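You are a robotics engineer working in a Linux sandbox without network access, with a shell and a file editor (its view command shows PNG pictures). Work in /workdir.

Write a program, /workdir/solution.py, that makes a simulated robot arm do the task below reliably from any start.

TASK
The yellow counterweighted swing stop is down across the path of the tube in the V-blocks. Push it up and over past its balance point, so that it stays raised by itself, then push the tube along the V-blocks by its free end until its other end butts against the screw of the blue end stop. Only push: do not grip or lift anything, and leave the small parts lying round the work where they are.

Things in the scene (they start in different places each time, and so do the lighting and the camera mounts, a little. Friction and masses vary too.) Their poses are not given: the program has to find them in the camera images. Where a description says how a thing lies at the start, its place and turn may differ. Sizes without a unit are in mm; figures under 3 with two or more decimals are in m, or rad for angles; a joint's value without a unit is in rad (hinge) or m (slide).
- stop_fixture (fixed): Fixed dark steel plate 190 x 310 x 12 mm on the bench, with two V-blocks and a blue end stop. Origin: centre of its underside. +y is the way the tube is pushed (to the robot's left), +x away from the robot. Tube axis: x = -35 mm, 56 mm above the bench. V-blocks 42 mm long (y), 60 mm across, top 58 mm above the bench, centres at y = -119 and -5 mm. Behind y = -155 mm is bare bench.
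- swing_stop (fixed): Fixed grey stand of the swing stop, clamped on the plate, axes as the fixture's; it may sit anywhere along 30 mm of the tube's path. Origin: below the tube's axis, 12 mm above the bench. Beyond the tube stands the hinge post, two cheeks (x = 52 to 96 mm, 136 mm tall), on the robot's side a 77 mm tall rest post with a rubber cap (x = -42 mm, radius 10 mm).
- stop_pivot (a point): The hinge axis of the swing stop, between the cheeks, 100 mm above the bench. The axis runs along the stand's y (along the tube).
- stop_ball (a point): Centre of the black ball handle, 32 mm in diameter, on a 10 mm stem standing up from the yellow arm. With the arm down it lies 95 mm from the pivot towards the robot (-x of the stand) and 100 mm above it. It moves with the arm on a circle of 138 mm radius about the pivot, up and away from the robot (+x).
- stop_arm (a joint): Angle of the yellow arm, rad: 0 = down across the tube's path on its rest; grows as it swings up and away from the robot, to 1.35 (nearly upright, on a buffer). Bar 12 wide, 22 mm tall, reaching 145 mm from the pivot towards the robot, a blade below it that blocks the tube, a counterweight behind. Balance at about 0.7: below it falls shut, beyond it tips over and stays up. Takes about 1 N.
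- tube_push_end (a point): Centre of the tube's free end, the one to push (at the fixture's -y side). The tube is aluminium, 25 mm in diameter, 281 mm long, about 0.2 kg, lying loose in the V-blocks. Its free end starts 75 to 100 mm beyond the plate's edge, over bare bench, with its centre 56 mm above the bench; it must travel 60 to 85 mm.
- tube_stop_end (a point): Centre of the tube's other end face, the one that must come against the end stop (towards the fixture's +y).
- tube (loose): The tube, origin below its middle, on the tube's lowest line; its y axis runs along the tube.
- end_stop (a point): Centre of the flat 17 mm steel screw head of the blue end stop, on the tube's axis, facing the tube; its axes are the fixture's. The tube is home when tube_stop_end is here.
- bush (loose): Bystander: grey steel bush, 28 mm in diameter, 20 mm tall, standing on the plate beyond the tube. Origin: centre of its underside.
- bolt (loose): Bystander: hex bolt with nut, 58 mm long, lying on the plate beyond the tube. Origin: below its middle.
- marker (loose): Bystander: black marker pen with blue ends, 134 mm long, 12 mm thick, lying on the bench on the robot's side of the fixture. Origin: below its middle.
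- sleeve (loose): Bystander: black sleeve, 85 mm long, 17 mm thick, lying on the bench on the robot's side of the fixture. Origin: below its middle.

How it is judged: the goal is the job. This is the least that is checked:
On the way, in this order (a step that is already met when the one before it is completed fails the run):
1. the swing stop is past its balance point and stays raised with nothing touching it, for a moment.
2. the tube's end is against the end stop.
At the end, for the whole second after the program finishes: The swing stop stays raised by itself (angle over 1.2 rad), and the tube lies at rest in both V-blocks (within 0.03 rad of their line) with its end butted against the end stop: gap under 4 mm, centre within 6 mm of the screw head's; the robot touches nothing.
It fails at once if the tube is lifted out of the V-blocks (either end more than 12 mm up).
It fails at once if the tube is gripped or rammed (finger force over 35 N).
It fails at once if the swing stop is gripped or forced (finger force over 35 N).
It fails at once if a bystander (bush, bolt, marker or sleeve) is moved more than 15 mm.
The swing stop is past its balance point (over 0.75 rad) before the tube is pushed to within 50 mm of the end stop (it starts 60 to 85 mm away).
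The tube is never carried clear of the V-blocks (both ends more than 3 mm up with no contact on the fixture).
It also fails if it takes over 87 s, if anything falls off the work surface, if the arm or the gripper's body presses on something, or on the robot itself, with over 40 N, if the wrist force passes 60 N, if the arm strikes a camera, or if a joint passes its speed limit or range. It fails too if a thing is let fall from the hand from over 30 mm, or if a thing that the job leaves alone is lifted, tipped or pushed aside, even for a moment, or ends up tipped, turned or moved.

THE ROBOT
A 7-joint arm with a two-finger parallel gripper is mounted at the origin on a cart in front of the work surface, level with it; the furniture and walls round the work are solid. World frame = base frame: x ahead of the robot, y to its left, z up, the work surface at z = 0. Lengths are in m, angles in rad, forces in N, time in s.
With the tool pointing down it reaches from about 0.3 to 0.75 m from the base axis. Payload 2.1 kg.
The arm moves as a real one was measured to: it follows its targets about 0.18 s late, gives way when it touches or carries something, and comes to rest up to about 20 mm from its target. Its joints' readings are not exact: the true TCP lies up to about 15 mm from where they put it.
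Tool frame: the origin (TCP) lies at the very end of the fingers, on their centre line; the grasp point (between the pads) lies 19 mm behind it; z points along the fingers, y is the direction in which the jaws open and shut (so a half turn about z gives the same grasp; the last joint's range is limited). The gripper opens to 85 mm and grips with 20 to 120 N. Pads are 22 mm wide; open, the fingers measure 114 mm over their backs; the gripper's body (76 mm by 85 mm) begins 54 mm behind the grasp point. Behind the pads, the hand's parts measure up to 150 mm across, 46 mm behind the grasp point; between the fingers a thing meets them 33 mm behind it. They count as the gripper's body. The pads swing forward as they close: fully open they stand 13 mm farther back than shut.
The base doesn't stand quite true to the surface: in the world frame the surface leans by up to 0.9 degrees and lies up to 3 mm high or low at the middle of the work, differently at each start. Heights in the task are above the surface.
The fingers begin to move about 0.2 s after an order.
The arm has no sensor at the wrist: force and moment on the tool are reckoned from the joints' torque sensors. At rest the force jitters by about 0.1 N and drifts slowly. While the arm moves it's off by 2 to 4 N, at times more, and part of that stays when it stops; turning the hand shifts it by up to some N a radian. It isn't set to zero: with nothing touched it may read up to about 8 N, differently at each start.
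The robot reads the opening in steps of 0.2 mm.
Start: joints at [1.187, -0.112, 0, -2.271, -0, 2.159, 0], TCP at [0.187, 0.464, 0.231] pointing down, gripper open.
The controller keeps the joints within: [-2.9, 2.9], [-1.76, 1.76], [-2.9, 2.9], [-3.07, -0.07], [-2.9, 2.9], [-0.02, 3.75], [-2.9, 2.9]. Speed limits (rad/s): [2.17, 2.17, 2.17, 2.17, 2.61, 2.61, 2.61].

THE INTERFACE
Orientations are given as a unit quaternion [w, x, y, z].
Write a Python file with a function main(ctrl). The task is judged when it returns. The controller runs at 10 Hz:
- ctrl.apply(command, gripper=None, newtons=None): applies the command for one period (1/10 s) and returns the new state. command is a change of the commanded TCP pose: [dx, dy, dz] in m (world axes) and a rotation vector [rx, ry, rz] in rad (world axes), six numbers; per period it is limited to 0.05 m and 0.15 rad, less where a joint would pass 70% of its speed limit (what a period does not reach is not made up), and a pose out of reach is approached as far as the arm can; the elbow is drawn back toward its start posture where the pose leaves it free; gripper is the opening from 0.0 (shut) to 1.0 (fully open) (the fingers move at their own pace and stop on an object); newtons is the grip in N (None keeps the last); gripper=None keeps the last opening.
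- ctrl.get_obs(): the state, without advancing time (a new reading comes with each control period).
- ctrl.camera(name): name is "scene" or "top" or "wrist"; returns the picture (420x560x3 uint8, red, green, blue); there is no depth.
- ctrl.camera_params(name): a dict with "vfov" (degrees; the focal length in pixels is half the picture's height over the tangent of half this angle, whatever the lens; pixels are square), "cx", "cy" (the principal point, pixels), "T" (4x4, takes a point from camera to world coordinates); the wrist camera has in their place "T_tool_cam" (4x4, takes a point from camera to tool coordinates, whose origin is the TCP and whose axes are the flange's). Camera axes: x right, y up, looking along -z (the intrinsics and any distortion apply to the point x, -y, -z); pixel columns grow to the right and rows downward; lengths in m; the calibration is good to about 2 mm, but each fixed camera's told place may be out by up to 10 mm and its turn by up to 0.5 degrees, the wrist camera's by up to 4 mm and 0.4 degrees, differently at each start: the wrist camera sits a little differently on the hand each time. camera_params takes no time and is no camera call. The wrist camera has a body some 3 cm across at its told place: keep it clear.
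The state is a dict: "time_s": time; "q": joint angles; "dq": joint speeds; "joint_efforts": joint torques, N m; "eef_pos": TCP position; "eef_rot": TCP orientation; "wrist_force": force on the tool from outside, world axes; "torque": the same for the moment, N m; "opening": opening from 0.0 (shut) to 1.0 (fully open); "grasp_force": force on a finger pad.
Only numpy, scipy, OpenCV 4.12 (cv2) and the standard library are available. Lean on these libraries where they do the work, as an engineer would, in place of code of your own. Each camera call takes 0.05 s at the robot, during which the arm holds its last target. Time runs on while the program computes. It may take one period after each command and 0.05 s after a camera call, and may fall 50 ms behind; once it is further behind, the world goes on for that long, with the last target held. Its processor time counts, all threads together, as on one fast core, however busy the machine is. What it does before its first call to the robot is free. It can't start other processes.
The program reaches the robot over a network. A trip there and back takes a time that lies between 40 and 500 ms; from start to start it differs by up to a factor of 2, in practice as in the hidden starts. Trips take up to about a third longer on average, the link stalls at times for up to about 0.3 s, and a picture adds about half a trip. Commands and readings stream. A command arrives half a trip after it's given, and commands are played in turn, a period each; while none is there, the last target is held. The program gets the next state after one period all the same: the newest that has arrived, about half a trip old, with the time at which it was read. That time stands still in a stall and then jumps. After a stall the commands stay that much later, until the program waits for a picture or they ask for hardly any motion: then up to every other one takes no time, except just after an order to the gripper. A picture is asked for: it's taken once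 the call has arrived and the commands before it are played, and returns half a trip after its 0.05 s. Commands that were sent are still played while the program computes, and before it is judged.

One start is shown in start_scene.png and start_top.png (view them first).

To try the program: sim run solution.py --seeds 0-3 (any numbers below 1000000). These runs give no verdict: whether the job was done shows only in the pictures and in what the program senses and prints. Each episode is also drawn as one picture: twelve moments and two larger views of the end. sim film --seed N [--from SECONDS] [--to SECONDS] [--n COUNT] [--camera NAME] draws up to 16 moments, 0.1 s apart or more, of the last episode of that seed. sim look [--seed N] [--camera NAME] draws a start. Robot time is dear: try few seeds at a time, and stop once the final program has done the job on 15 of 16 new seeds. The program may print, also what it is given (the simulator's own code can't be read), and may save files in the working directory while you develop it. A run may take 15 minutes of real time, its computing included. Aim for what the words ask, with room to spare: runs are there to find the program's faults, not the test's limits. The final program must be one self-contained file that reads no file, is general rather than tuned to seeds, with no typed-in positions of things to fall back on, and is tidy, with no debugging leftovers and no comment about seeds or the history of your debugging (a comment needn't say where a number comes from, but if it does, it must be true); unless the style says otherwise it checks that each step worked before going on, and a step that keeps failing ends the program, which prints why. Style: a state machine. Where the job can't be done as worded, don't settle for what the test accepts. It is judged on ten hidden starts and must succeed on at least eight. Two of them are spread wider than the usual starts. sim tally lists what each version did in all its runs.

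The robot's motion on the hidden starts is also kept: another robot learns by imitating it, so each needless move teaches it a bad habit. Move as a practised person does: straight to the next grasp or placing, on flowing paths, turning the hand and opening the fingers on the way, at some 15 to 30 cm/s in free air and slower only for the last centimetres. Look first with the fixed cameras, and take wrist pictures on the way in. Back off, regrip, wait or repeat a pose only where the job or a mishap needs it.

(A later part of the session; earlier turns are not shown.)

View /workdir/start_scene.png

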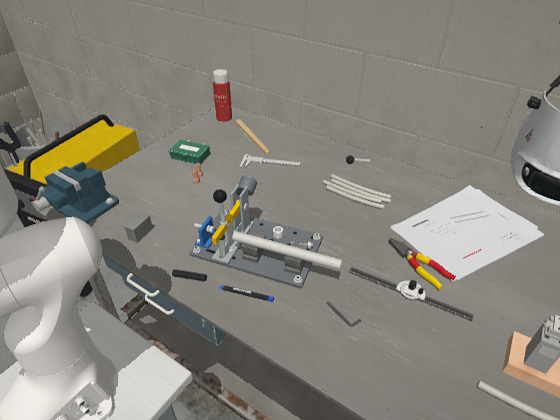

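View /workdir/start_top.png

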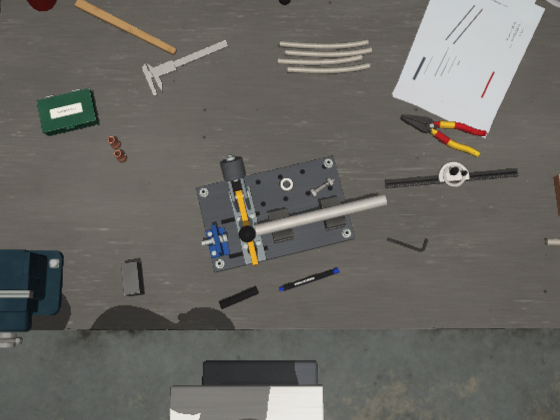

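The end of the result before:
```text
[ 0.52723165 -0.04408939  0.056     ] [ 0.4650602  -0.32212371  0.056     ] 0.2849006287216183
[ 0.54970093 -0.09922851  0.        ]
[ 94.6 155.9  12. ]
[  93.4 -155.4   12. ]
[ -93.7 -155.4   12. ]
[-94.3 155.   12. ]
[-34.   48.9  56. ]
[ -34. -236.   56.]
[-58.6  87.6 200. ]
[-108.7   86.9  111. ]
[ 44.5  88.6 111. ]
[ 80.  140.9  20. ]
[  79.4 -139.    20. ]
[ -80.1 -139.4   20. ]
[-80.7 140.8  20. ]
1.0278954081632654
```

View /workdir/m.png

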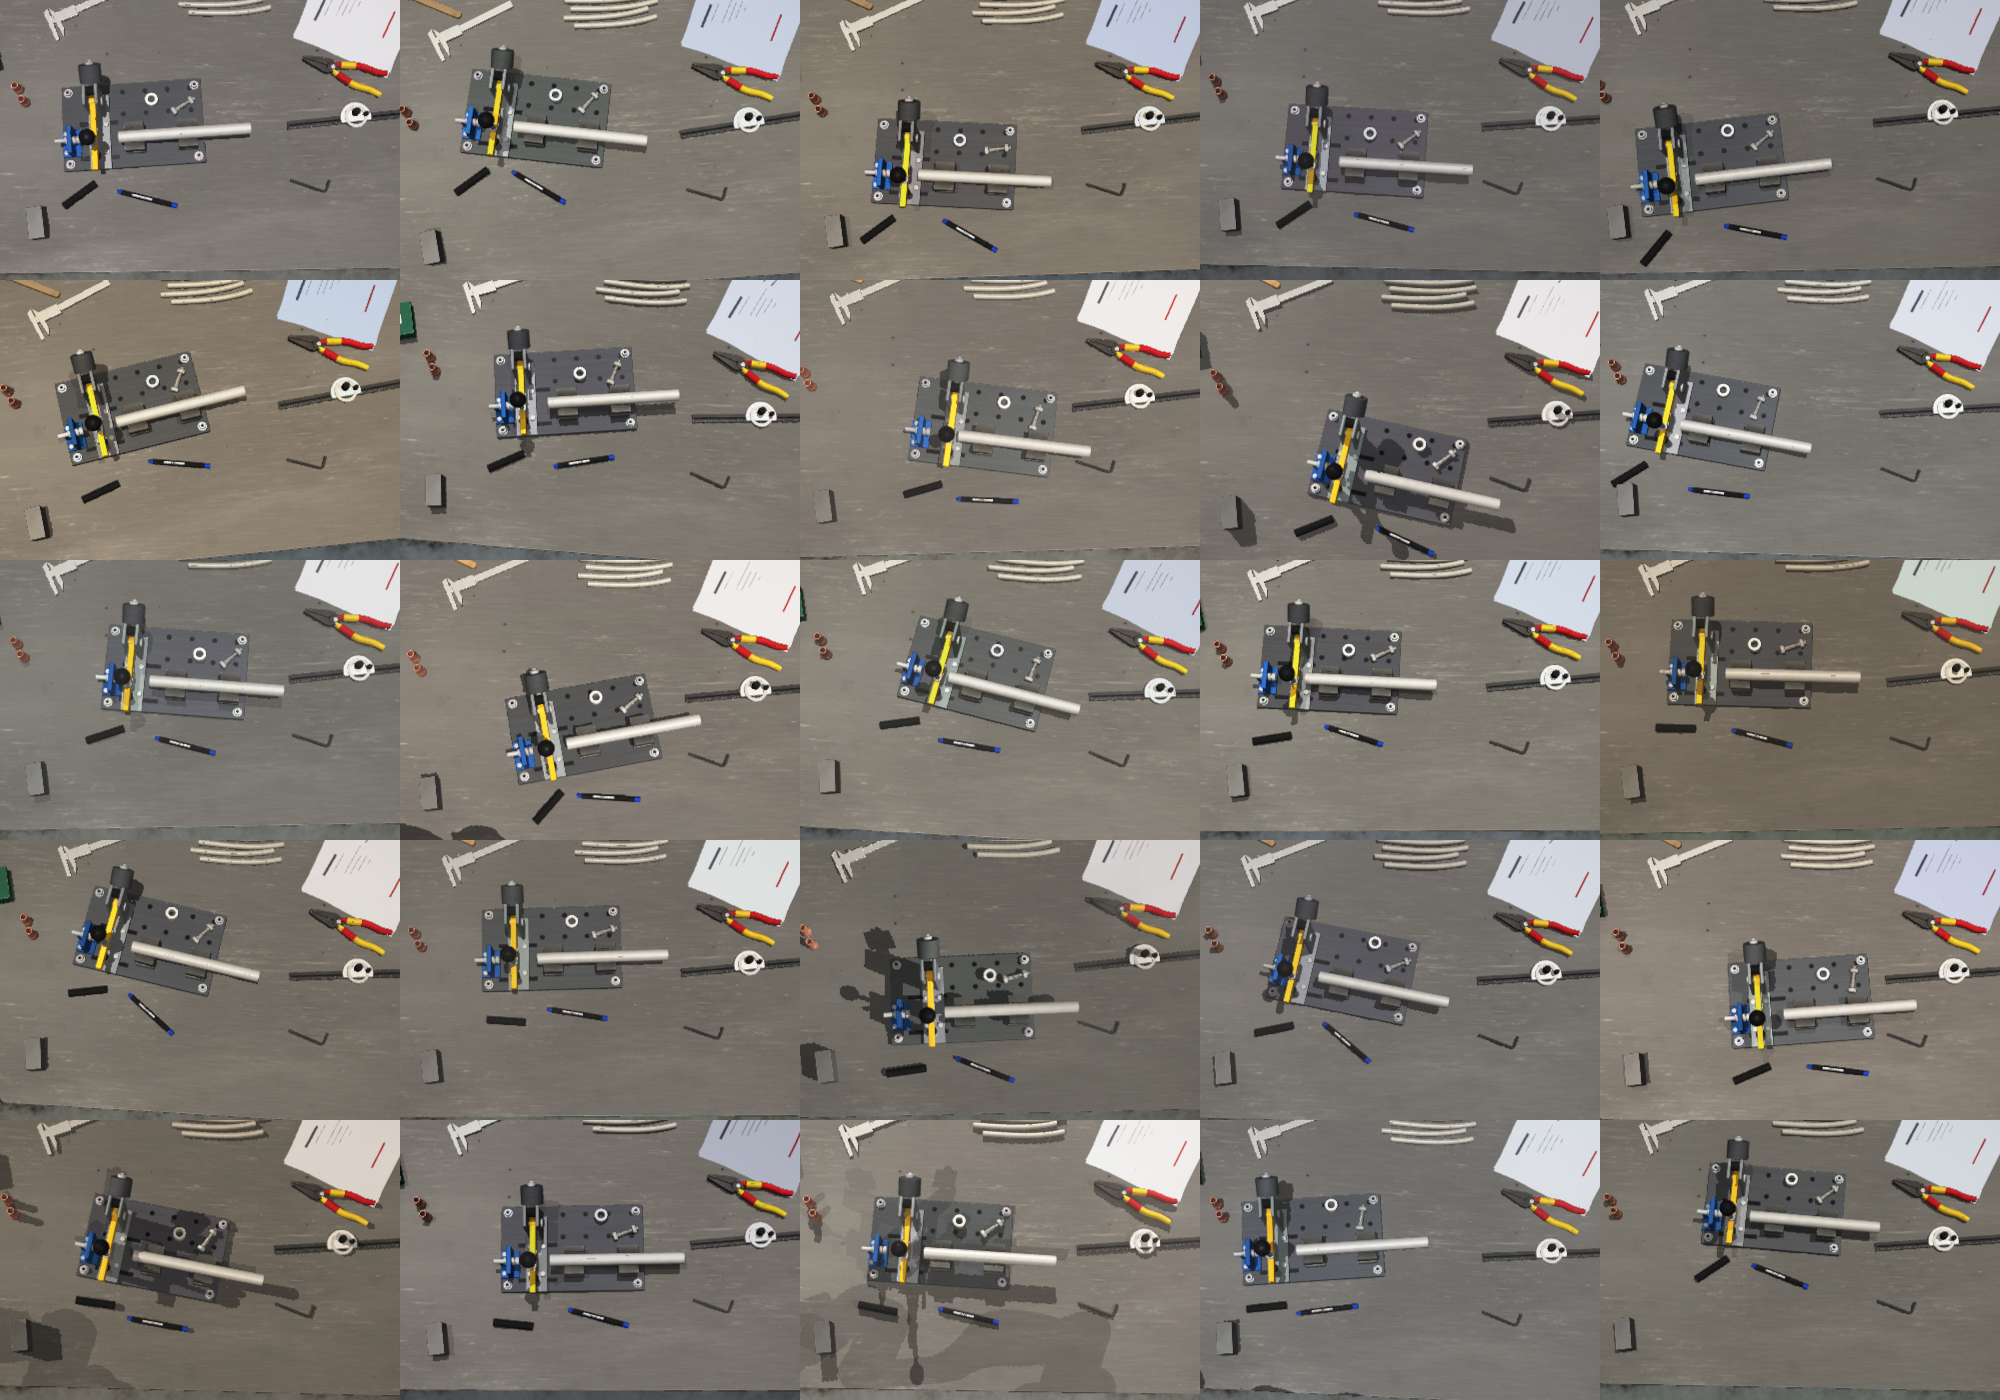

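```bash
cd /workdir; cat > probe1.py <<'E'
import numpy as np, pickle
from scipy.spatial.transform import Rotation as Ro
def main(ctrl):
    o=ctrl.get_obs(); log=[]; pics=[]
    S={'p':o['eef_pos'].copy(),'R':Ro.from_quat(o['eef_rot'],scalar_first=True)}
    O=np.array([0.5497,-0.0992,0]); ey=np.array([0.218,0.976,0]); ex=np.cross(ey,[0,0,1])
    W=lambda x,y,z:O+ex*x+ey*y+np.array([0,0,z])
    Rg=Ro.from_matrix(np.column_stack([ey,ex,[0,0,-1]]))
    def step(p,R,g=None):
        o=ctrl.apply(np.r_[p-S['p'],(R*S['R'].inv()).as_rotvec()],gripper=g,newtons=20);S['p']=p;S['R']=R
        log.append((p,R.as_quat(scalar_first=True),o))
    def go(p,T,g=None):
        p0,R0=S['p'],S['R'];rv=(Rg*R0.inv()).as_rotvec();n=int(T*10)
        for i in range(1,n+1):
            s=i/n;s=s*s*(3-2*s);step(p0+(p-p0)*s,Ro.from_rotvec(rv*s)*R0,g)
    def hold(n):
        for _ in range(n):step(S['p'],S['R'])
    def pic(*ns):
        for n in ns:
            im=ctrl.camera(n);pics.append((n,im,ctrl.camera_params(n),ctrl.get_obs(),len(log)))
    pic('top')
    go(W(-.115,.125,.28),2.6,0.0);pic('wrist');hold(8);pic('wrist','scene')
    go(W(-.115,.088,.26),1.0);hold(6);pic('wrist')
    go(W(-.115,-.0,.28),1.0)
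    go(W(-.035,-.18,.18),1.5);pic('wrist');hold(8);pic('wrist','top','scene')
    go(W(-.035,-.29,.09),1.2);hold(8);pic('wrist','top','scene')
    go(W(-.035,-.21,.10),2.5);hold(8);pic('wrist','top','scene')
    go(W(-.035,-.21,.17),1);hold(5);pic('wrist','top','scene')
    pickle.dump((log,pics),open('d/p1.pkl','wb'))
E
sim run probe1.py --seeds 0; python3 -c "
import pickle,numpy as np,cv2
from scipy.spatial.transform import Rotation as Ro
np.set_printoptions(precision=1,suppress=True,linewidth=200)
log,pics=pickle.load(open('d/p1.pkl','rb'))
Q=lambda q:Ro.from_quat(q,scalar_first=True)
for i,(p,q,o) in enumerate(log):
    for n,im,pa,oo,k in pics:
        if k==i: print('   pic',n,oo['time_s'],oo['eef_pos']*1000)
    print(i,'%.2f'%o['time_s'],p*1000,(o['eef_pos']-p)*1000,np.degrees((Q(o['eef_rot'])*Q(q).inv()).as_rotvec()),o['wrist_force'],'%.2f %.1f'%(o['opening'],o['grasp_force']))
im=[p[1][:,:,::-1] for p in pics[1:]]
im+=[im[0]*0]*(-len(im)%4)
cv2.imwrite('m.png',np.vstack([np.hstack(im[i:i+4]) for i in range(0,len(im),4)]))
"
```

View /workdir/m.png

```text
seed 0: ran (23.47 s)
  peaks (forces smoothed over 0.04 s; joint_speed as a share of its limit): {'wrist_N': 0.88, 'joint_speed': 0.25}
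seed 0 drawn, picture: /workdir/pics/film_3_0.png
1 run
   pic top 0.25 [187.  463.2 229.1]
0 0.36 [188.2 461.4 229.3] [-1.2  1.8 -0.2] [-0. -0. -0.] [ 1.7  1.1 -2.9] 1.00 0.0
1 0.46 [191.7 456.2 229.9] [-4.7  7.  -0.9] [-0.   0.  -0.2] [ 1.7  1.3 -2.8] 1.00 0.0
2 0.57 [197.3 447.9 230.9] [-10.2  15.3  -1.9] [-0.   0.  -0.3] [ 1.7  1.4 -3.1] 1.00 0.0
3 0.65 [204.7 436.7 232.3] [-17.7  26.5  -3.3] [-0.   0.  -0.6] [ 1.7  1.4 -2.8] 1.00 0.0
4 0.74 [213.9 423.  234. ] [-26.6  40.   -5. ] [-0.   0.  -0.9] [ 1.8  2.2 -3.5] 0.92 0.0
5 0.88 [224.6 407.  235.9] [-34.3  53.7  -8. ] [-0.1  0.1 -1.6] [ 0.6  2.9 -2.3] 0.71 0.0
6 0.96 [236.6 389.1 238.1] [-42.   67.8 -11.4] [-0.3  0.2 -2.1] [ 0.9  3.4 -4.1] 0.56 0.0
7 1.07 [249.7 369.4 240.6] [-46.4  78.5 -14.5] [-0.4  0.4 -2.4] [ 0.8  2.4 -3.4] 0.36 0.0
8 1.18 [263.8 348.3 243.1] [-49.1  86.7 -16. ] [-0.3  0.6 -2.7] [ 1.1  3.  -3.7] 0.16 0.0
9 1.25 [278.7 326.1 245.9] [-54.7  97.9 -17.1] [-0.2  0.6 -3. ] [ 0.7  1.8 -2.6] 0.03 0.0
10 1.37 [294.1 303.1 248.7] [-54.6 100.6 -16.7] [-0.   0.5 -3.1] [ 0.4  4.1 -4.5] 0.00 0.0
11 1.48 [309.9 279.4 251.6] [-55.2 102.5 -16.2] [ 0.   0.5 -3.2] [-0.2  2.9 -4.2] 0.00 0.0
12 1.55 [325.9 255.5 254.5] [-60.9 111.  -16.8] [ 0.   0.5 -3.5] [ 1.   3.  -4.1] 0.00 0.0
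13 1.67 [341.9 231.6 257.5] [-60.9 110.4 -16.4] [ 0.   0.4 -3.4] [-0.5  4.5 -4. ] 0.00 0.0
14 1.77 [357.7 208.  260.4] [-60.3 109.2 -16.2] [ 0.   0.4 -3.4] [ 0.7  2.8 -3.1] 0.00 0.0
15 1.88 [373.1 184.9 263.2] [-59.7 108.  -16.1] [ 0.   0.4 -3.4] [ 1.   3.2 -4.4] 0.00 0.0
16 1.95 [387.9 162.7 265.9] [-62.3 111.6 -16.5] [ 0.1  0.4 -3.5] [ 1.2  4.  -4.3] 0.00 0.0
17 2.07 [402.  141.6 268.5] [-58.1 104.1 -15.5] [ 0.2  0.4 -3.4] [-0.3  1.8 -4.9] 0.00 0.0
18 2.13 [415.2 122.  270.9] [-61.6 108.1 -16.2] [ 0.3  0.4 -3.5] [ 1.3  3.6 -4. ] 0.00 0.0
19 2.24 [427.2 104.  273.1] [-58.8 100.6 -16.8] [ 0.4  0.3 -3.3] [ 0.8  2.9 -2.8] 0.00 0.0
20 2.35 [437.9  88.  275.1] [-55.7  91.4 -17.9] [ 0.6  0.3 -3.1] [ 0.7  1.2 -4.6] 0.00 0.0
21 2.47 [447.   74.3 276.8] [-50.8  79.6 -16.9] [ 0.9  0.2 -2.8] [ 0.8  2.7 -3.7] 0.00 0.0
22 2.55 [454.5  63.2 278.1] [-48.9  73.8 -14.9] [ 1.3  0.  -2.7] [ 1.2  2.1 -3.5] 0.00 0.0
23 2.67 [460.   54.9 279.1] [-41.5  58.9 -10.5] [ 1.7 -0.3 -2.3] [ 0.   3.3 -2.9] 0.00 0.0
24 2.76 [463.5  49.7 279.8] [-36.5  49.8  -8.3] [ 1.7 -0.5 -2.1] [ 1.1  2.6 -3.3] 0.00 0.0
25 2.87 [464.7  47.9 280. ] [-27.4  35.1  -6.1] [ 1.5 -0.7 -1.7] [-0.3  1.5 -3. ] 0.00 0.0
   pic wrist 3.3083 [461.3  47.5 275.4]
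26 3.41 [464.7  47.9 280. ] [-2.8 -0.5 -4.7] [ 0.2 -0.7 -0.8] [-1.4  2.4 -3.2] 0.00 0.0
27 3.50 [464.7  47.9 280. ] [-2.7  0.1 -4.7] [ 0.1 -0.7 -0.7] [-1.8  3.6 -2.5] 0.00 0.0
28 3.60 [464.7  47.9 280. ] [-2.9  0.7 -4.6] [ 0.1 -0.7 -0.6] [-1.7  3.2 -3.4] 0.00 0.0
29 3.68 [464.7  47.9 280. ] [-2.9  0.8 -4.5] [ 0.1 -0.7 -0.6] [-1.3  3.1 -3.7] 0.00 0.0
30 3.81 [464.7  47.9 280. ] [-3.   0.9 -4.1] [ 0.1 -0.7 -0.7] [-1.1  2.3 -4.2] 0.00 0.0
31 3.90 [464.7  47.9 280. ] [-3.   0.8 -3.9] [ 0.1 -0.7 -0.7] [-0.9  2.1 -3.8] 0.00 0.0
32 4.01 [464.7  47.9 280. ] [-3.1  0.6 -3.7] [ 0.1 -0.7 -0.7] [-1.1  2.9 -3.4] 0.00 0.0
33 4.08 [464.7  47.9 280. ] [-3.2  0.5 -3.7] [ 0.1 -0.7 -0.7] [-1.3  3.2 -3.4] 0.00 0.0
   pic wrist 4.4917 [461.2  48.2 276.2]
   pic scene 4.8917 [461.1  48.2 276. ]
34 4.99 [464.5  46.9 279.4] [-3.3  1.4 -3.4] [-0.  -0.6 -0.7] [-0.7  2.4 -3.7] 0.00 0.0
35 5.08 [463.9  44.1 277.9] [-2.7  4.1 -1.9] [-0.  -0.6 -0.7] [-0.8  2.5 -3.5] 0.00 0.0
36 5.19 [463.   40.1 275.7] [-1.8  8.1  0.4] [-0.  -0.6 -0.7] [-0.8  2.4 -3.6] 0.00 0.0
37 5.28 [461.9  35.2 273. ] [-0.7 12.9  3.1] [-0.  -0.6 -0.7] [-0.6  2.5 -3.7] 0.00 0.0
38 5.37 [460.7  29.8 270. ] [ 0.5 17.4  6. ] [-0.1 -0.6 -0.7] [-0.5  3.3 -3.1] 0.00 0.0
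39 5.47 [459.5  24.5 267. ] [ 1.9 20.4  8.6] [-0.1 -0.5 -0.7] [-0.2  2.9 -3.2] 0.00 0.0
40 5.58 [458.4  19.6 264.3] [ 3.2 21.3 10.5] [-0.2 -0.4 -0.7] [-0.5  2.8 -3.6] 0.00 0.0
41 5.68 [457.5  15.5 262.1] [ 4.2 20.4 11.5] [-0.3 -0.3 -0.7] [-0.1  1.5 -3.6] 0.00 0.0
42 5.79 [456.9  12.8 260.6] [ 3.8 16.9 10.7] [-0.4  0.  -0.7] [ 0.7  3.4 -3.6] 0.00 0.0
43 5.88 [456.6  11.8 260. ] [ 2.2 12.7  8.9] [-0.4  0.3 -0.8] [ 1.1  2.1 -2.9] 0.00 0.0
44 5.99 [456.6  11.8 260. ] [-0.   7.   5.9] [-0.5  0.6 -0.8] [ 0.2  4.  -2.9] 0.00 0.0
45 6.09 [456.6  11.8 260. ] [-1.3  2.8  3.6] [-0.5  0.8 -0.8] [ 0.5  3.5 -5.3] 0.00 0.0
46 6.18 [456.6  11.8 260. ] [-2.1  0.2  1.9] [-0.4  0.8 -0.8] [ 0.9  2.7 -3.4] 0.00 0.0
47 6.29 [456.6  11.8 260. ] [-2.6 -1.2  1. ] [-0.4  0.8 -0.8] [ 0.8  2.5 -3.9] 0.00 0.0
48 6.38 [456.6  11.8 260. ] [-2.9 -1.3  0.8] [-0.4  0.8 -0.8] [ 1.   3.  -3.3] 0.00 0.0
49 6.45 [456.6  11.8 260. ] [-2.9 -1.   1. ] [-0.4  0.8 -0.8] [ 0.6  3.  -3.1] 0.00 0.0
   pic wrist 6.8917 [453.4  11.3 261.6]
50 6.99 [456.1   9.4 260.6] [-2.8  1.9  1. ] [-0.4  0.8 -0.7] [-0.2  3.6 -3.3] 0.00 0.0
51 7.09 [454.6   2.8 262.1] [-1.3  8.4 -0.5] [-0.4  0.8 -0.7] [-0.6  3.7 -3.4] 0.00 0.0
52 7.19 [452.5  -6.8 264.3] [ 0.8 18.1 -2.7] [-0.4  0.8 -0.7] [-0.2  3.8 -3.1] 0.00 0.0
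53 7.27 [449.9 -18.5 267. ] [ 3.4 29.6 -5.5] [-0.4  0.8 -0.7] [-0.1  4.1 -3.3] 0.00 0.0
54 7.39 [447.1 -31.2 270. ] [ 6.3 39.4 -8.3] [-0.5  0.8 -0.7] [ 0.5  3.2 -3.4] 0.00 0.0
55 7.46 [444.2 -43.9 273. ] [  9.2  48.5 -11.3] [-0.5  0.8 -0.7] [ 0.6  2.9 -4. ] 0.00 0.0
56 7.58 [441.6 -55.6 275.7] [ 11.8  49.8 -14. ] [-0.5  0.8 -0.7] [ 1.1  3.4 -4.2] 0.00 0.0
57 7.67 [439.5 -65.2 277.9] [ 13.7  49.7 -15.9] [-0.4  0.7 -0.7] [-0.5  3.8 -3.7] 0.00 0.0
58 7.78 [438.  -71.7 279.4] [ 14.8  43.7 -15.9] [-0.3  0.5 -0.8] [ 0.4  4.3 -4.3] 0.00 0.0
59 7.88 [437.5 -74.1 280. ] [ 14.2  35.3 -14.2] [-0.2  0.4 -0.9] [ 0.5  3.  -3.1] 0.00 0.0
60 7.99 [438.  -76.6 278.7] [10.9 24.4 -9.6] [ 0.   0.3 -0.9] [ 0.2  2.3 -3.4] 0.00 0.0
61 8.09 [439.3 -83.5 275.1] [ 6.9 21.6 -3.2] [ 0.2  0.2 -1. ] [ 0.4  3.5 -2.8] 0.00 0.0
62 8.19 [441.5 -94.2 269.6] [ 2.8 25.4  4.4] [ 0.2  0.1 -1. ] [ 0.3  1.6 -3.1] 0.00 0.0
63 8.28 [ 444.3 -108.   262.5] [-0.9 35.5 12.5] [ 0.3  0.1 -1. ] [-0.6  2.8 -2.2] 0.00 0.0
64 8.38 [ 447.5 -124.2  254.1] [-4.6 49.1 20.9] [ 0.3  0.1 -1. ] [-0.3  2.3 -3.2] 0.00 0.0
65 8.48 [ 451.1 -142.1  244.8] [-9.5 62.1 29.6] [ 0.3  0.1 -0.9] [ 1.4  2.9 -2.7] 0.00 0.0
66 8.59 [ 454.9 -161.   235. ] [-15.3  72.1  37.1] [ 0.3  0.4 -0.8] [-0.2  3.3 -3.5] 0.00 0.0
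67 8.68 [ 458.8 -180.3  225. ] [-19.   81.2  43.2] [ 0.2  0.4 -0.7] [ 0.7  3.  -2.3] 0.00 0.0
68 8.78 [ 462.6 -199.3  215.2] [-21.2  83.2  44.4] [ 0.2  0.3 -0.7] [ 0.1  2.7 -1.4] 0.00 0.0
69 8.88 [ 466.2 -217.2  205.9] [-23.5  84.8  43.7] [ 0.1  0.3 -0.6] [-0.3  3.5 -4. ] 0.00 0.0
70 8.99 [ 469.5 -233.4  197.5] [-24.9  79.5  38.6] [ 0.   0.3 -0.6] [-0.   3.3 -2.4] 0.00 0.0
71 9.05 [ 472.3 -247.2  190.4] [-26.3  82.5  39.4] [ 0.   0.3 -0.6] [-1.3  2.6 -4.1] 0.00 0.0
72 9.18 [ 474.4 -257.9  184.9] [-24.4  70.3  32.5] [ 0.1  0.4 -0.6] [ 0.1  3.1 -1.7] 0.00 0.0
73 9.29 [ 475.8 -264.8  181.3] [-21.6  56.7  25.5] [ 0.2  0.4 -0.6] [ 1.9  1.9 -4.2] 0.00 0.0
74 9.38 [ 476.3 -267.2  180. ] [-19.   44.3  19. ] [ 0.2  0.5 -0.6] [-0.1  2.7 -4.5] 0.00 0.0
   pic wrist 9.8083 [ 465.6 -263.1  177.1]
75 9.92 [ 476.3 -267.2  180. ] [-9.5  3.5 -3.1] [ 0.   1.1 -0.7] [ 0.3  1.9 -0.9] 0.00 0.0
76 9.98 [ 476.3 -267.2  180. ] [-8.9  3.9 -2.7] [ 0.   1.  -0.7] [-0.3  0.9 -2. ] 0.00 0.0
77 10.12 [ 476.3 -267.2  180. ] [-8.1  4.3 -2.3] [-0.   1.  -0.6] [-0.2  2.8 -2.3] 0.00 0.0
78 10.21 [ 476.3 -267.2  180. ] [-8.   4.5 -2.3] [ 0.   1.  -0.6] [-0.3  2.5 -2.7] 0.00 0.0
79 10.32 [ 476.3 -267.2  180. ] [-7.9  4.7 -2.4] [ 0.   1.  -0.6] [-0.1  1.8 -2.5] 0.00 0.0
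80 10.40 [ 476.3 -267.2  180. ] [-7.9  4.7 -2.5] [ 0.1  1.  -0.6] [-0.1  2.3 -2.4] 0.00 0.0
81 10.50 [ 476.3 -267.2  180. ] [-7.9  4.7 -2.5] [ 0.1  0.9 -0.6] [-0.   2.7 -2.5] 0.00 0.0
82 10.62 [ 476.3 -267.2  180. ] [-7.8  4.7 -2.6] [ 0.1  0.9 -0.6] [-0.2  2.6 -2.2] 0.00 0.0
   pic wrist 11.0083 [ 468.8 -262.2  177.3]
   pic top 11.3833 [ 468.9 -262.   177.3]
   pic scene 11.725 [ 468.9 -262.   177.3]
83 11.82 [ 475.8 -269.4  178.2] [-6.9  7.3 -1. ] [ 0.3  0.9 -0.6] [-0.6  2.5 -3. ] 0.00 0.0
84 11.95 [ 474.5 -275.2  173.3] [-5.6 13.1  4. ] [ 0.3  0.8 -0.6] [-0.6  2.4 -3.4] 0.00 0.0
85 12.03 [ 472.6 -284.   165.9] [-3.6 22.  11.3] [ 0.3  0.9 -0.6] [-0.6  2.4 -3.3] 0.00 0.0
86 12.15 [ 470.1 -295.1  156.7] [-1.4 32.7 20.5] [ 0.3  0.9 -0.6] [ 0.3  2.6 -3.2] 0.00 0.0
87 12.24 [ 467.3 -307.6  146.1] [ 0.8 43.5 30.5] [ 0.3  0.8 -0.7] [-0.4  3.8 -1.9] 0.00 0.0
88 12.35 [ 464.3 -320.9  135. ] [ 2.  50.8 38.3] [ 0.2  0.8 -0.7] [-0.4  3.9 -1.2] 0.00 0.0
89 12.43 [ 461.3 -334.2  123.9] [ 2.9 57.8 45. ] [ 0.1  0.8 -0.7] [ 1.4  2.9 -3.2] 0.00 0.0
90 12.53 [ 458.5 -346.8  113.3] [ 2.1 59.2 46.3] [ 0.1  0.8 -0.7] [ 0.3  4.1 -3.1] 0.00 0.0
91 12.64 [ 456.1 -357.8  104.1] [ 0.7 57.1 44.2] [ 0.1  0.8 -0.7] [ 0.4  3.4 -2.3] 0.00 0.0
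92 12.75 [ 454.1 -366.7   96.7] [-1.1 52.  39.5] [ 0.1  0.9 -0.7] [-0.4  3.6 -1.5] 0.00 0.0
93 12.84 [ 452.8 -372.5   91.8] [-2.7 46.1 34.3] [ 0.1  0.9 -0.7] [-0.4  2.4 -2.7] 0.00 0.0
94 12.95 [ 452.3 -374.6   90. ] [-5.3 35.  24.6] [ 0.1  1.  -0.7] [ 0.7  1.4 -2.9] 0.00 0.0
95 13.03 [ 452.3 -374.6   90. ] [-7.5 26.1 16.7] [ 0.1  1.1 -0.7] [ 0.4  2.4 -3.4] 0.00 0.0
96 13.12 [ 452.3 -374.6   90. ] [-9.1 18.2  9.7] [ 0.1  1.2 -0.7] [-0.5  1.9 -2.5] 0.00 0.0
97 13.22 [ 452.3 -374.6   90. ] [-10.2  11.5   3.7] [ 0.1  1.3 -0.7] [ 0.2  1.3 -3.4] 0.00 0.0
98 13.34 [ 452.3 -374.6   90. ] [-10.7   6.9  -0.7] [ 0.2  1.3 -0.7] [-2.1  2.5 -2.6] 0.00 0.0
99 13.44 [ 452.3 -374.6   90. ] [-10.1   5.9  -1.9] [ 0.3  1.3 -0.8] [-2.2  3.9 -3. ] 0.00 0.0
100 13.55 [ 452.3 -374.6   90. ] [-8.7  6.3 -1.6] [ 0.3  1.2 -0.7] [-0.9  3.6 -3.1] 0.00 0.0
101 13.64 [ 452.3 -374.6   90. ] [-7.6  6.8 -1.4] [ 0.4  1.1 -0.6] [-0.2  0.7 -3.8] 0.00 0.0
102 13.75 [ 452.3 -374.6   90. ] [-6.9  7.2 -1.4] [ 0.5  1.  -0.6] [ 0.7  1.8 -3.6] 0.00 0.0
   pic wrist 14.1417 [ 446.  -366.8   88.3]
   pic top 14.5167 [ 446.2 -366.6   88.3]
   pic scene 14.8917 [ 446.2 -366.6   88.3]
103 15.02 [ 452.4 -374.2   90. ] [-6.2  7.6 -1.8] [ 0.8  0.7 -0.7] [-1.   2.1 -2.7] 0.00 0.0
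104 15.11 [ 452.6 -373.2   90.2] [-6.4  6.6 -1.9] [ 0.8  0.7 -0.7] [-0.7  2.2 -2.9] 0.00 0.0
105 15.18 [ 453.  -371.5   90.4] [-6.8  4.9 -2.1] [ 0.8  0.7 -0.7] [-0.9  2.1 -2.5] 0.00 0.0
106 15.29 [ 453.5 -369.3   90.7] [-7.3  2.7 -2.4] [ 0.8  0.7 -0.7] [-0.7  2.1 -2.7] 0.00 0.0
107 15.42 [ 454.1 -366.5   91. ] [-7.5  0.4 -2.9] [ 0.9  0.7 -0.7] [-1.6  1.7 -3.2] 0.00 0.0
108 15.51 [ 454.9 -363.3   91.5] [-7.8 -2.1 -3.4] [ 1.   0.6 -0.6] [-1.3  1.5 -3.2] 0.00 0.0
109 15.58 [ 455.7 -359.7   91.9] [-7.9 -4.9 -4. ] [ 1.   0.6 -0.5] [ 0.3  1.1 -3.5] 0.00 0.0
110 15.72 [ 456.5 -355.7   92.4] [-7.2 -6.7 -4.6] [ 1.1  0.5 -0.3] [ 1.4  3.1 -2.8] 0.00 0.0
111 15.81 [ 457.5 -351.5   93. ] [-6.7 -9.1 -5.3] [ 1.2  0.5 -0.1] [-0.6  1.9 -3.6] 0.00 0.0
112 15.91 [ 458.5 -347.1   93.5] [ -5.9 -11.1  -5.9] [1.3 0.4 0.1] [-1.6  3.2 -3.1] 0.00 0.0
113 16.01 [ 459.5 -342.6   94.1] [ -4.9 -13.1  -6.6] [1.4 0.4 0.4] [-0.8  2.8 -2.2] 0.00 0.0
114 16.12 [ 460.5 -337.9   94.7] [ -3.7 -14.8  -7.3] [1.4 0.4 0.7] [-1.3  2.3 -2.8] 0.00 0.0
115 16.22 [ 461.6 -333.2   95.3] [ -2.6 -16.6  -8. ] [1.4 0.4 0.7] [-0.8  2.1 -2. ] 0.00 0.0
116 16.32 [ 462.6 -328.6   95.9] [ -1.8 -17.9  -8.6] [1.5 0.4 0.7] [-1.8  1.8 -2.1] 0.00 0.0
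117 16.39 [ 463.6 -324.    96.5] [ -1.8 -19.5  -9.1] [1.5 0.4 0.7] [-0.7  1.5 -3.4] 0.00 0.0
118 16.50 [ 464.6 -319.6   97. ] [ -1.6 -19.3  -9.1] [1.6 0.5 0.7] [ 1.   2.5 -3.8] 0.00 0.0
119 16.62 [ 465.5 -315.4   97.6] [ -1.6 -18.3  -8.7] [1.6 0.5 0.7] [-0.9  1.9 -3.1] 0.00 0.0
120 16.70 [ 466.4 -311.5   98.1] [ -1.9 -18.8  -8.5] [1.6 0.5 0.7] [-1.3  2.7 -3.3] 0.00 0.0
121 16.81 [ 467.2 -307.9   98.5] [ -2.2 -18.7  -8.2] [1.7 0.5 0.7] [ 0.1  1.7 -4.2] 0.00 0.0
122 16.92 [ 467.9 -304.7   99. ] [ -2.1 -17.8  -8.1] [1.7 0.5 0.7] [ 0.8  0.9 -3.1] 0.00 0.0
123 16.99 [ 468.6 -301.9   99.3] [ -2.1 -17.3  -8.1] [1.7 0.5 0.7] [ 0.6  0.7 -2.8] 0.00 0.0
124 17.12 [ 469.1 -299.6   99.6] [ -1.3 -14.2  -7.7] [1.7 0.5 0.7] [-0.   2.  -2.6] 0.00 0.0
125 17.22 [ 469.4 -297.9   99.8] [ -0.7 -11.8  -7.5] [1.7 0.5 0.7] [-0.5  1.9 -3.1] 0.00 0.0
126 17.31 [ 469.7 -296.9  100. ] [-0.2 -9.6 -7.1] [1.7 0.5 0.7] [-1.   1.6 -2.9] 0.00 0.0
127 17.41 [ 469.8 -296.5  100. ] [ 0.3 -6.9 -6.7] [1.7 0.5 0.7] [ 0.3  0.1 -3.3] 0.00 0.0
128 17.49 [ 469.8 -296.5  100. ] [ 0.7 -4.7 -6.4] [1.7 0.5 0.7] [-0.7 -0.6 -4.1] 0.00 0.0
129 17.59 [ 469.8 -296.5  100. ] [ 1.  -2.6 -6.1] [1.7 0.5 0.7] [-1.4  1.6 -5.2] 0.00 0.0
130 17.71 [ 469.8 -296.5  100. ] [ 1.3 -0.9 -5.8] [1.7 0.5 0.7] [-1.3  2.3 -3.9] 0.00 0.0
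131 17.81 [ 469.8 -296.5  100. ] [ 1.3 -0.1 -5.7] [1.7 0.5 0.7] [-1.4  3.1 -3.5] 0.00 0.0
132 17.89 [ 469.8 -296.5  100. ] [ 1.3  0.2 -5.6] [1.7 0.5 0.7] [-1.   3.2 -3.8] 0.00 0.0
133 18.00 [ 469.8 -296.5  100. ] [ 1.2  0.2 -5.6] [1.7 0.5 0.7] [-0.7  3.  -3.2] 0.00 0.0
134 18.11 [ 469.8 -296.5  100. ] [ 1.2  0.3 -5.6] [1.7 0.5 0.7] [-0.5  2.9 -3.3] 0.00 0.0
135 18.20 [ 469.8 -296.5  100. ] [ 1.3  0.3 -5.7] [1.7 0.5 0.7] [-0.7  2.8 -3.6] 0.00 0.0
   pic wrist 18.6333 [ 471.3 -295.8   94.3]
   pic top 19.05 [ 471.3 -295.8   94.3]
   pic scene 19.3917 [ 471.3 -295.8   94.3]
136 19.51 [ 469.8 -296.5  102. ] [ 1.5  0.7 -7.6] [1.7 0.5 0.7] [-0.5  1.8 -3.3] 0.00 0.0
137 19.61 [ 469.8 -296.5  107.3] [  1.5   0.7 -12.9] [1.7 0.5 0.7] [-0.4  2.1 -3.3] 0.00 0.0
138 19.70 [ 469.8 -296.5  115.1] [  1.5   0.8 -20.8] [1.7 0.5 0.7] [-0.4  2.  -3.4] 0.00 0.0
139 19.81 [ 469.8 -296.5  124.6] [  1.6   0.7 -30.2] [1.6 0.5 0.7] [-0.3  1.8 -3.4] 0.00 0.0
140 19.91 [ 469.8 -296.5  135. ] [  2.    0.5 -39.4] [1.6 0.4 0.7] [ 0.2  2.2 -2.9] 0.00 0.0
141 20.01 [ 469.8 -296.5  145.4] [  3.2  -0.1 -46.6] [1.4 0.1 0.7] [-0.5  3.2 -4. ] 0.00 0.0
142 20.11 [ 469.8 -296.5  154.9] [  4.8  -0.9 -50.2] [ 1.1 -0.2  0.7] [-0.4  1.8 -3.4] 0.00 0.0
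143 20.18 [ 469.8 -296.5  162.7] [  4.9  -0.8 -52. ] [ 1.1 -0.4  0.8] [-0.2  1.8 -4. ] 0.00 0.0
144 20.29 [ 469.8 -296.5  168. ] [  4.1   0.  -46.7] [ 1.1 -0.5  0.8] [-0.1  2.3 -3.6] 0.00 0.0
145 20.41 [ 469.8 -296.5  170. ] [  2.9   1.2 -35.9] [ 1.1 -0.5  0.8] [-0.1  2.5 -4.3] 0.00 0.0
146 20.50 [ 469.8 -296.5  170. ] [  1.9   2.  -26.3] [ 1.1 -0.6  0.8] [ 0.1  2.3 -3.5] 0.00 0.0
147 20.60 [ 469.8 -296.5  170. ] [  1.2   2.6 -17.2] [ 1.1 -0.7  0.8] [ 0.2  2.9 -2.6] 0.00 0.0
148 20.70 [ 469.8 -296.5  170. ] [  0.9   3.  -10.5] [ 1.  -0.7  0.8] [ 0.1  2.9 -3. ] 0.00 0.0
149 20.81 [ 469.8 -296.5  170. ] [ 0.8  3.1 -6.9] [ 1.  -0.8  0.8] [-1.4  2.5 -2.2] 0.00 0.0
150 20.91 [ 469.8 -296.5  170. ] [ 0.8  3.2 -6.4] [ 1.  -0.8  0.8] [-0.9  2.1 -3.6] 0.00 0.0
```

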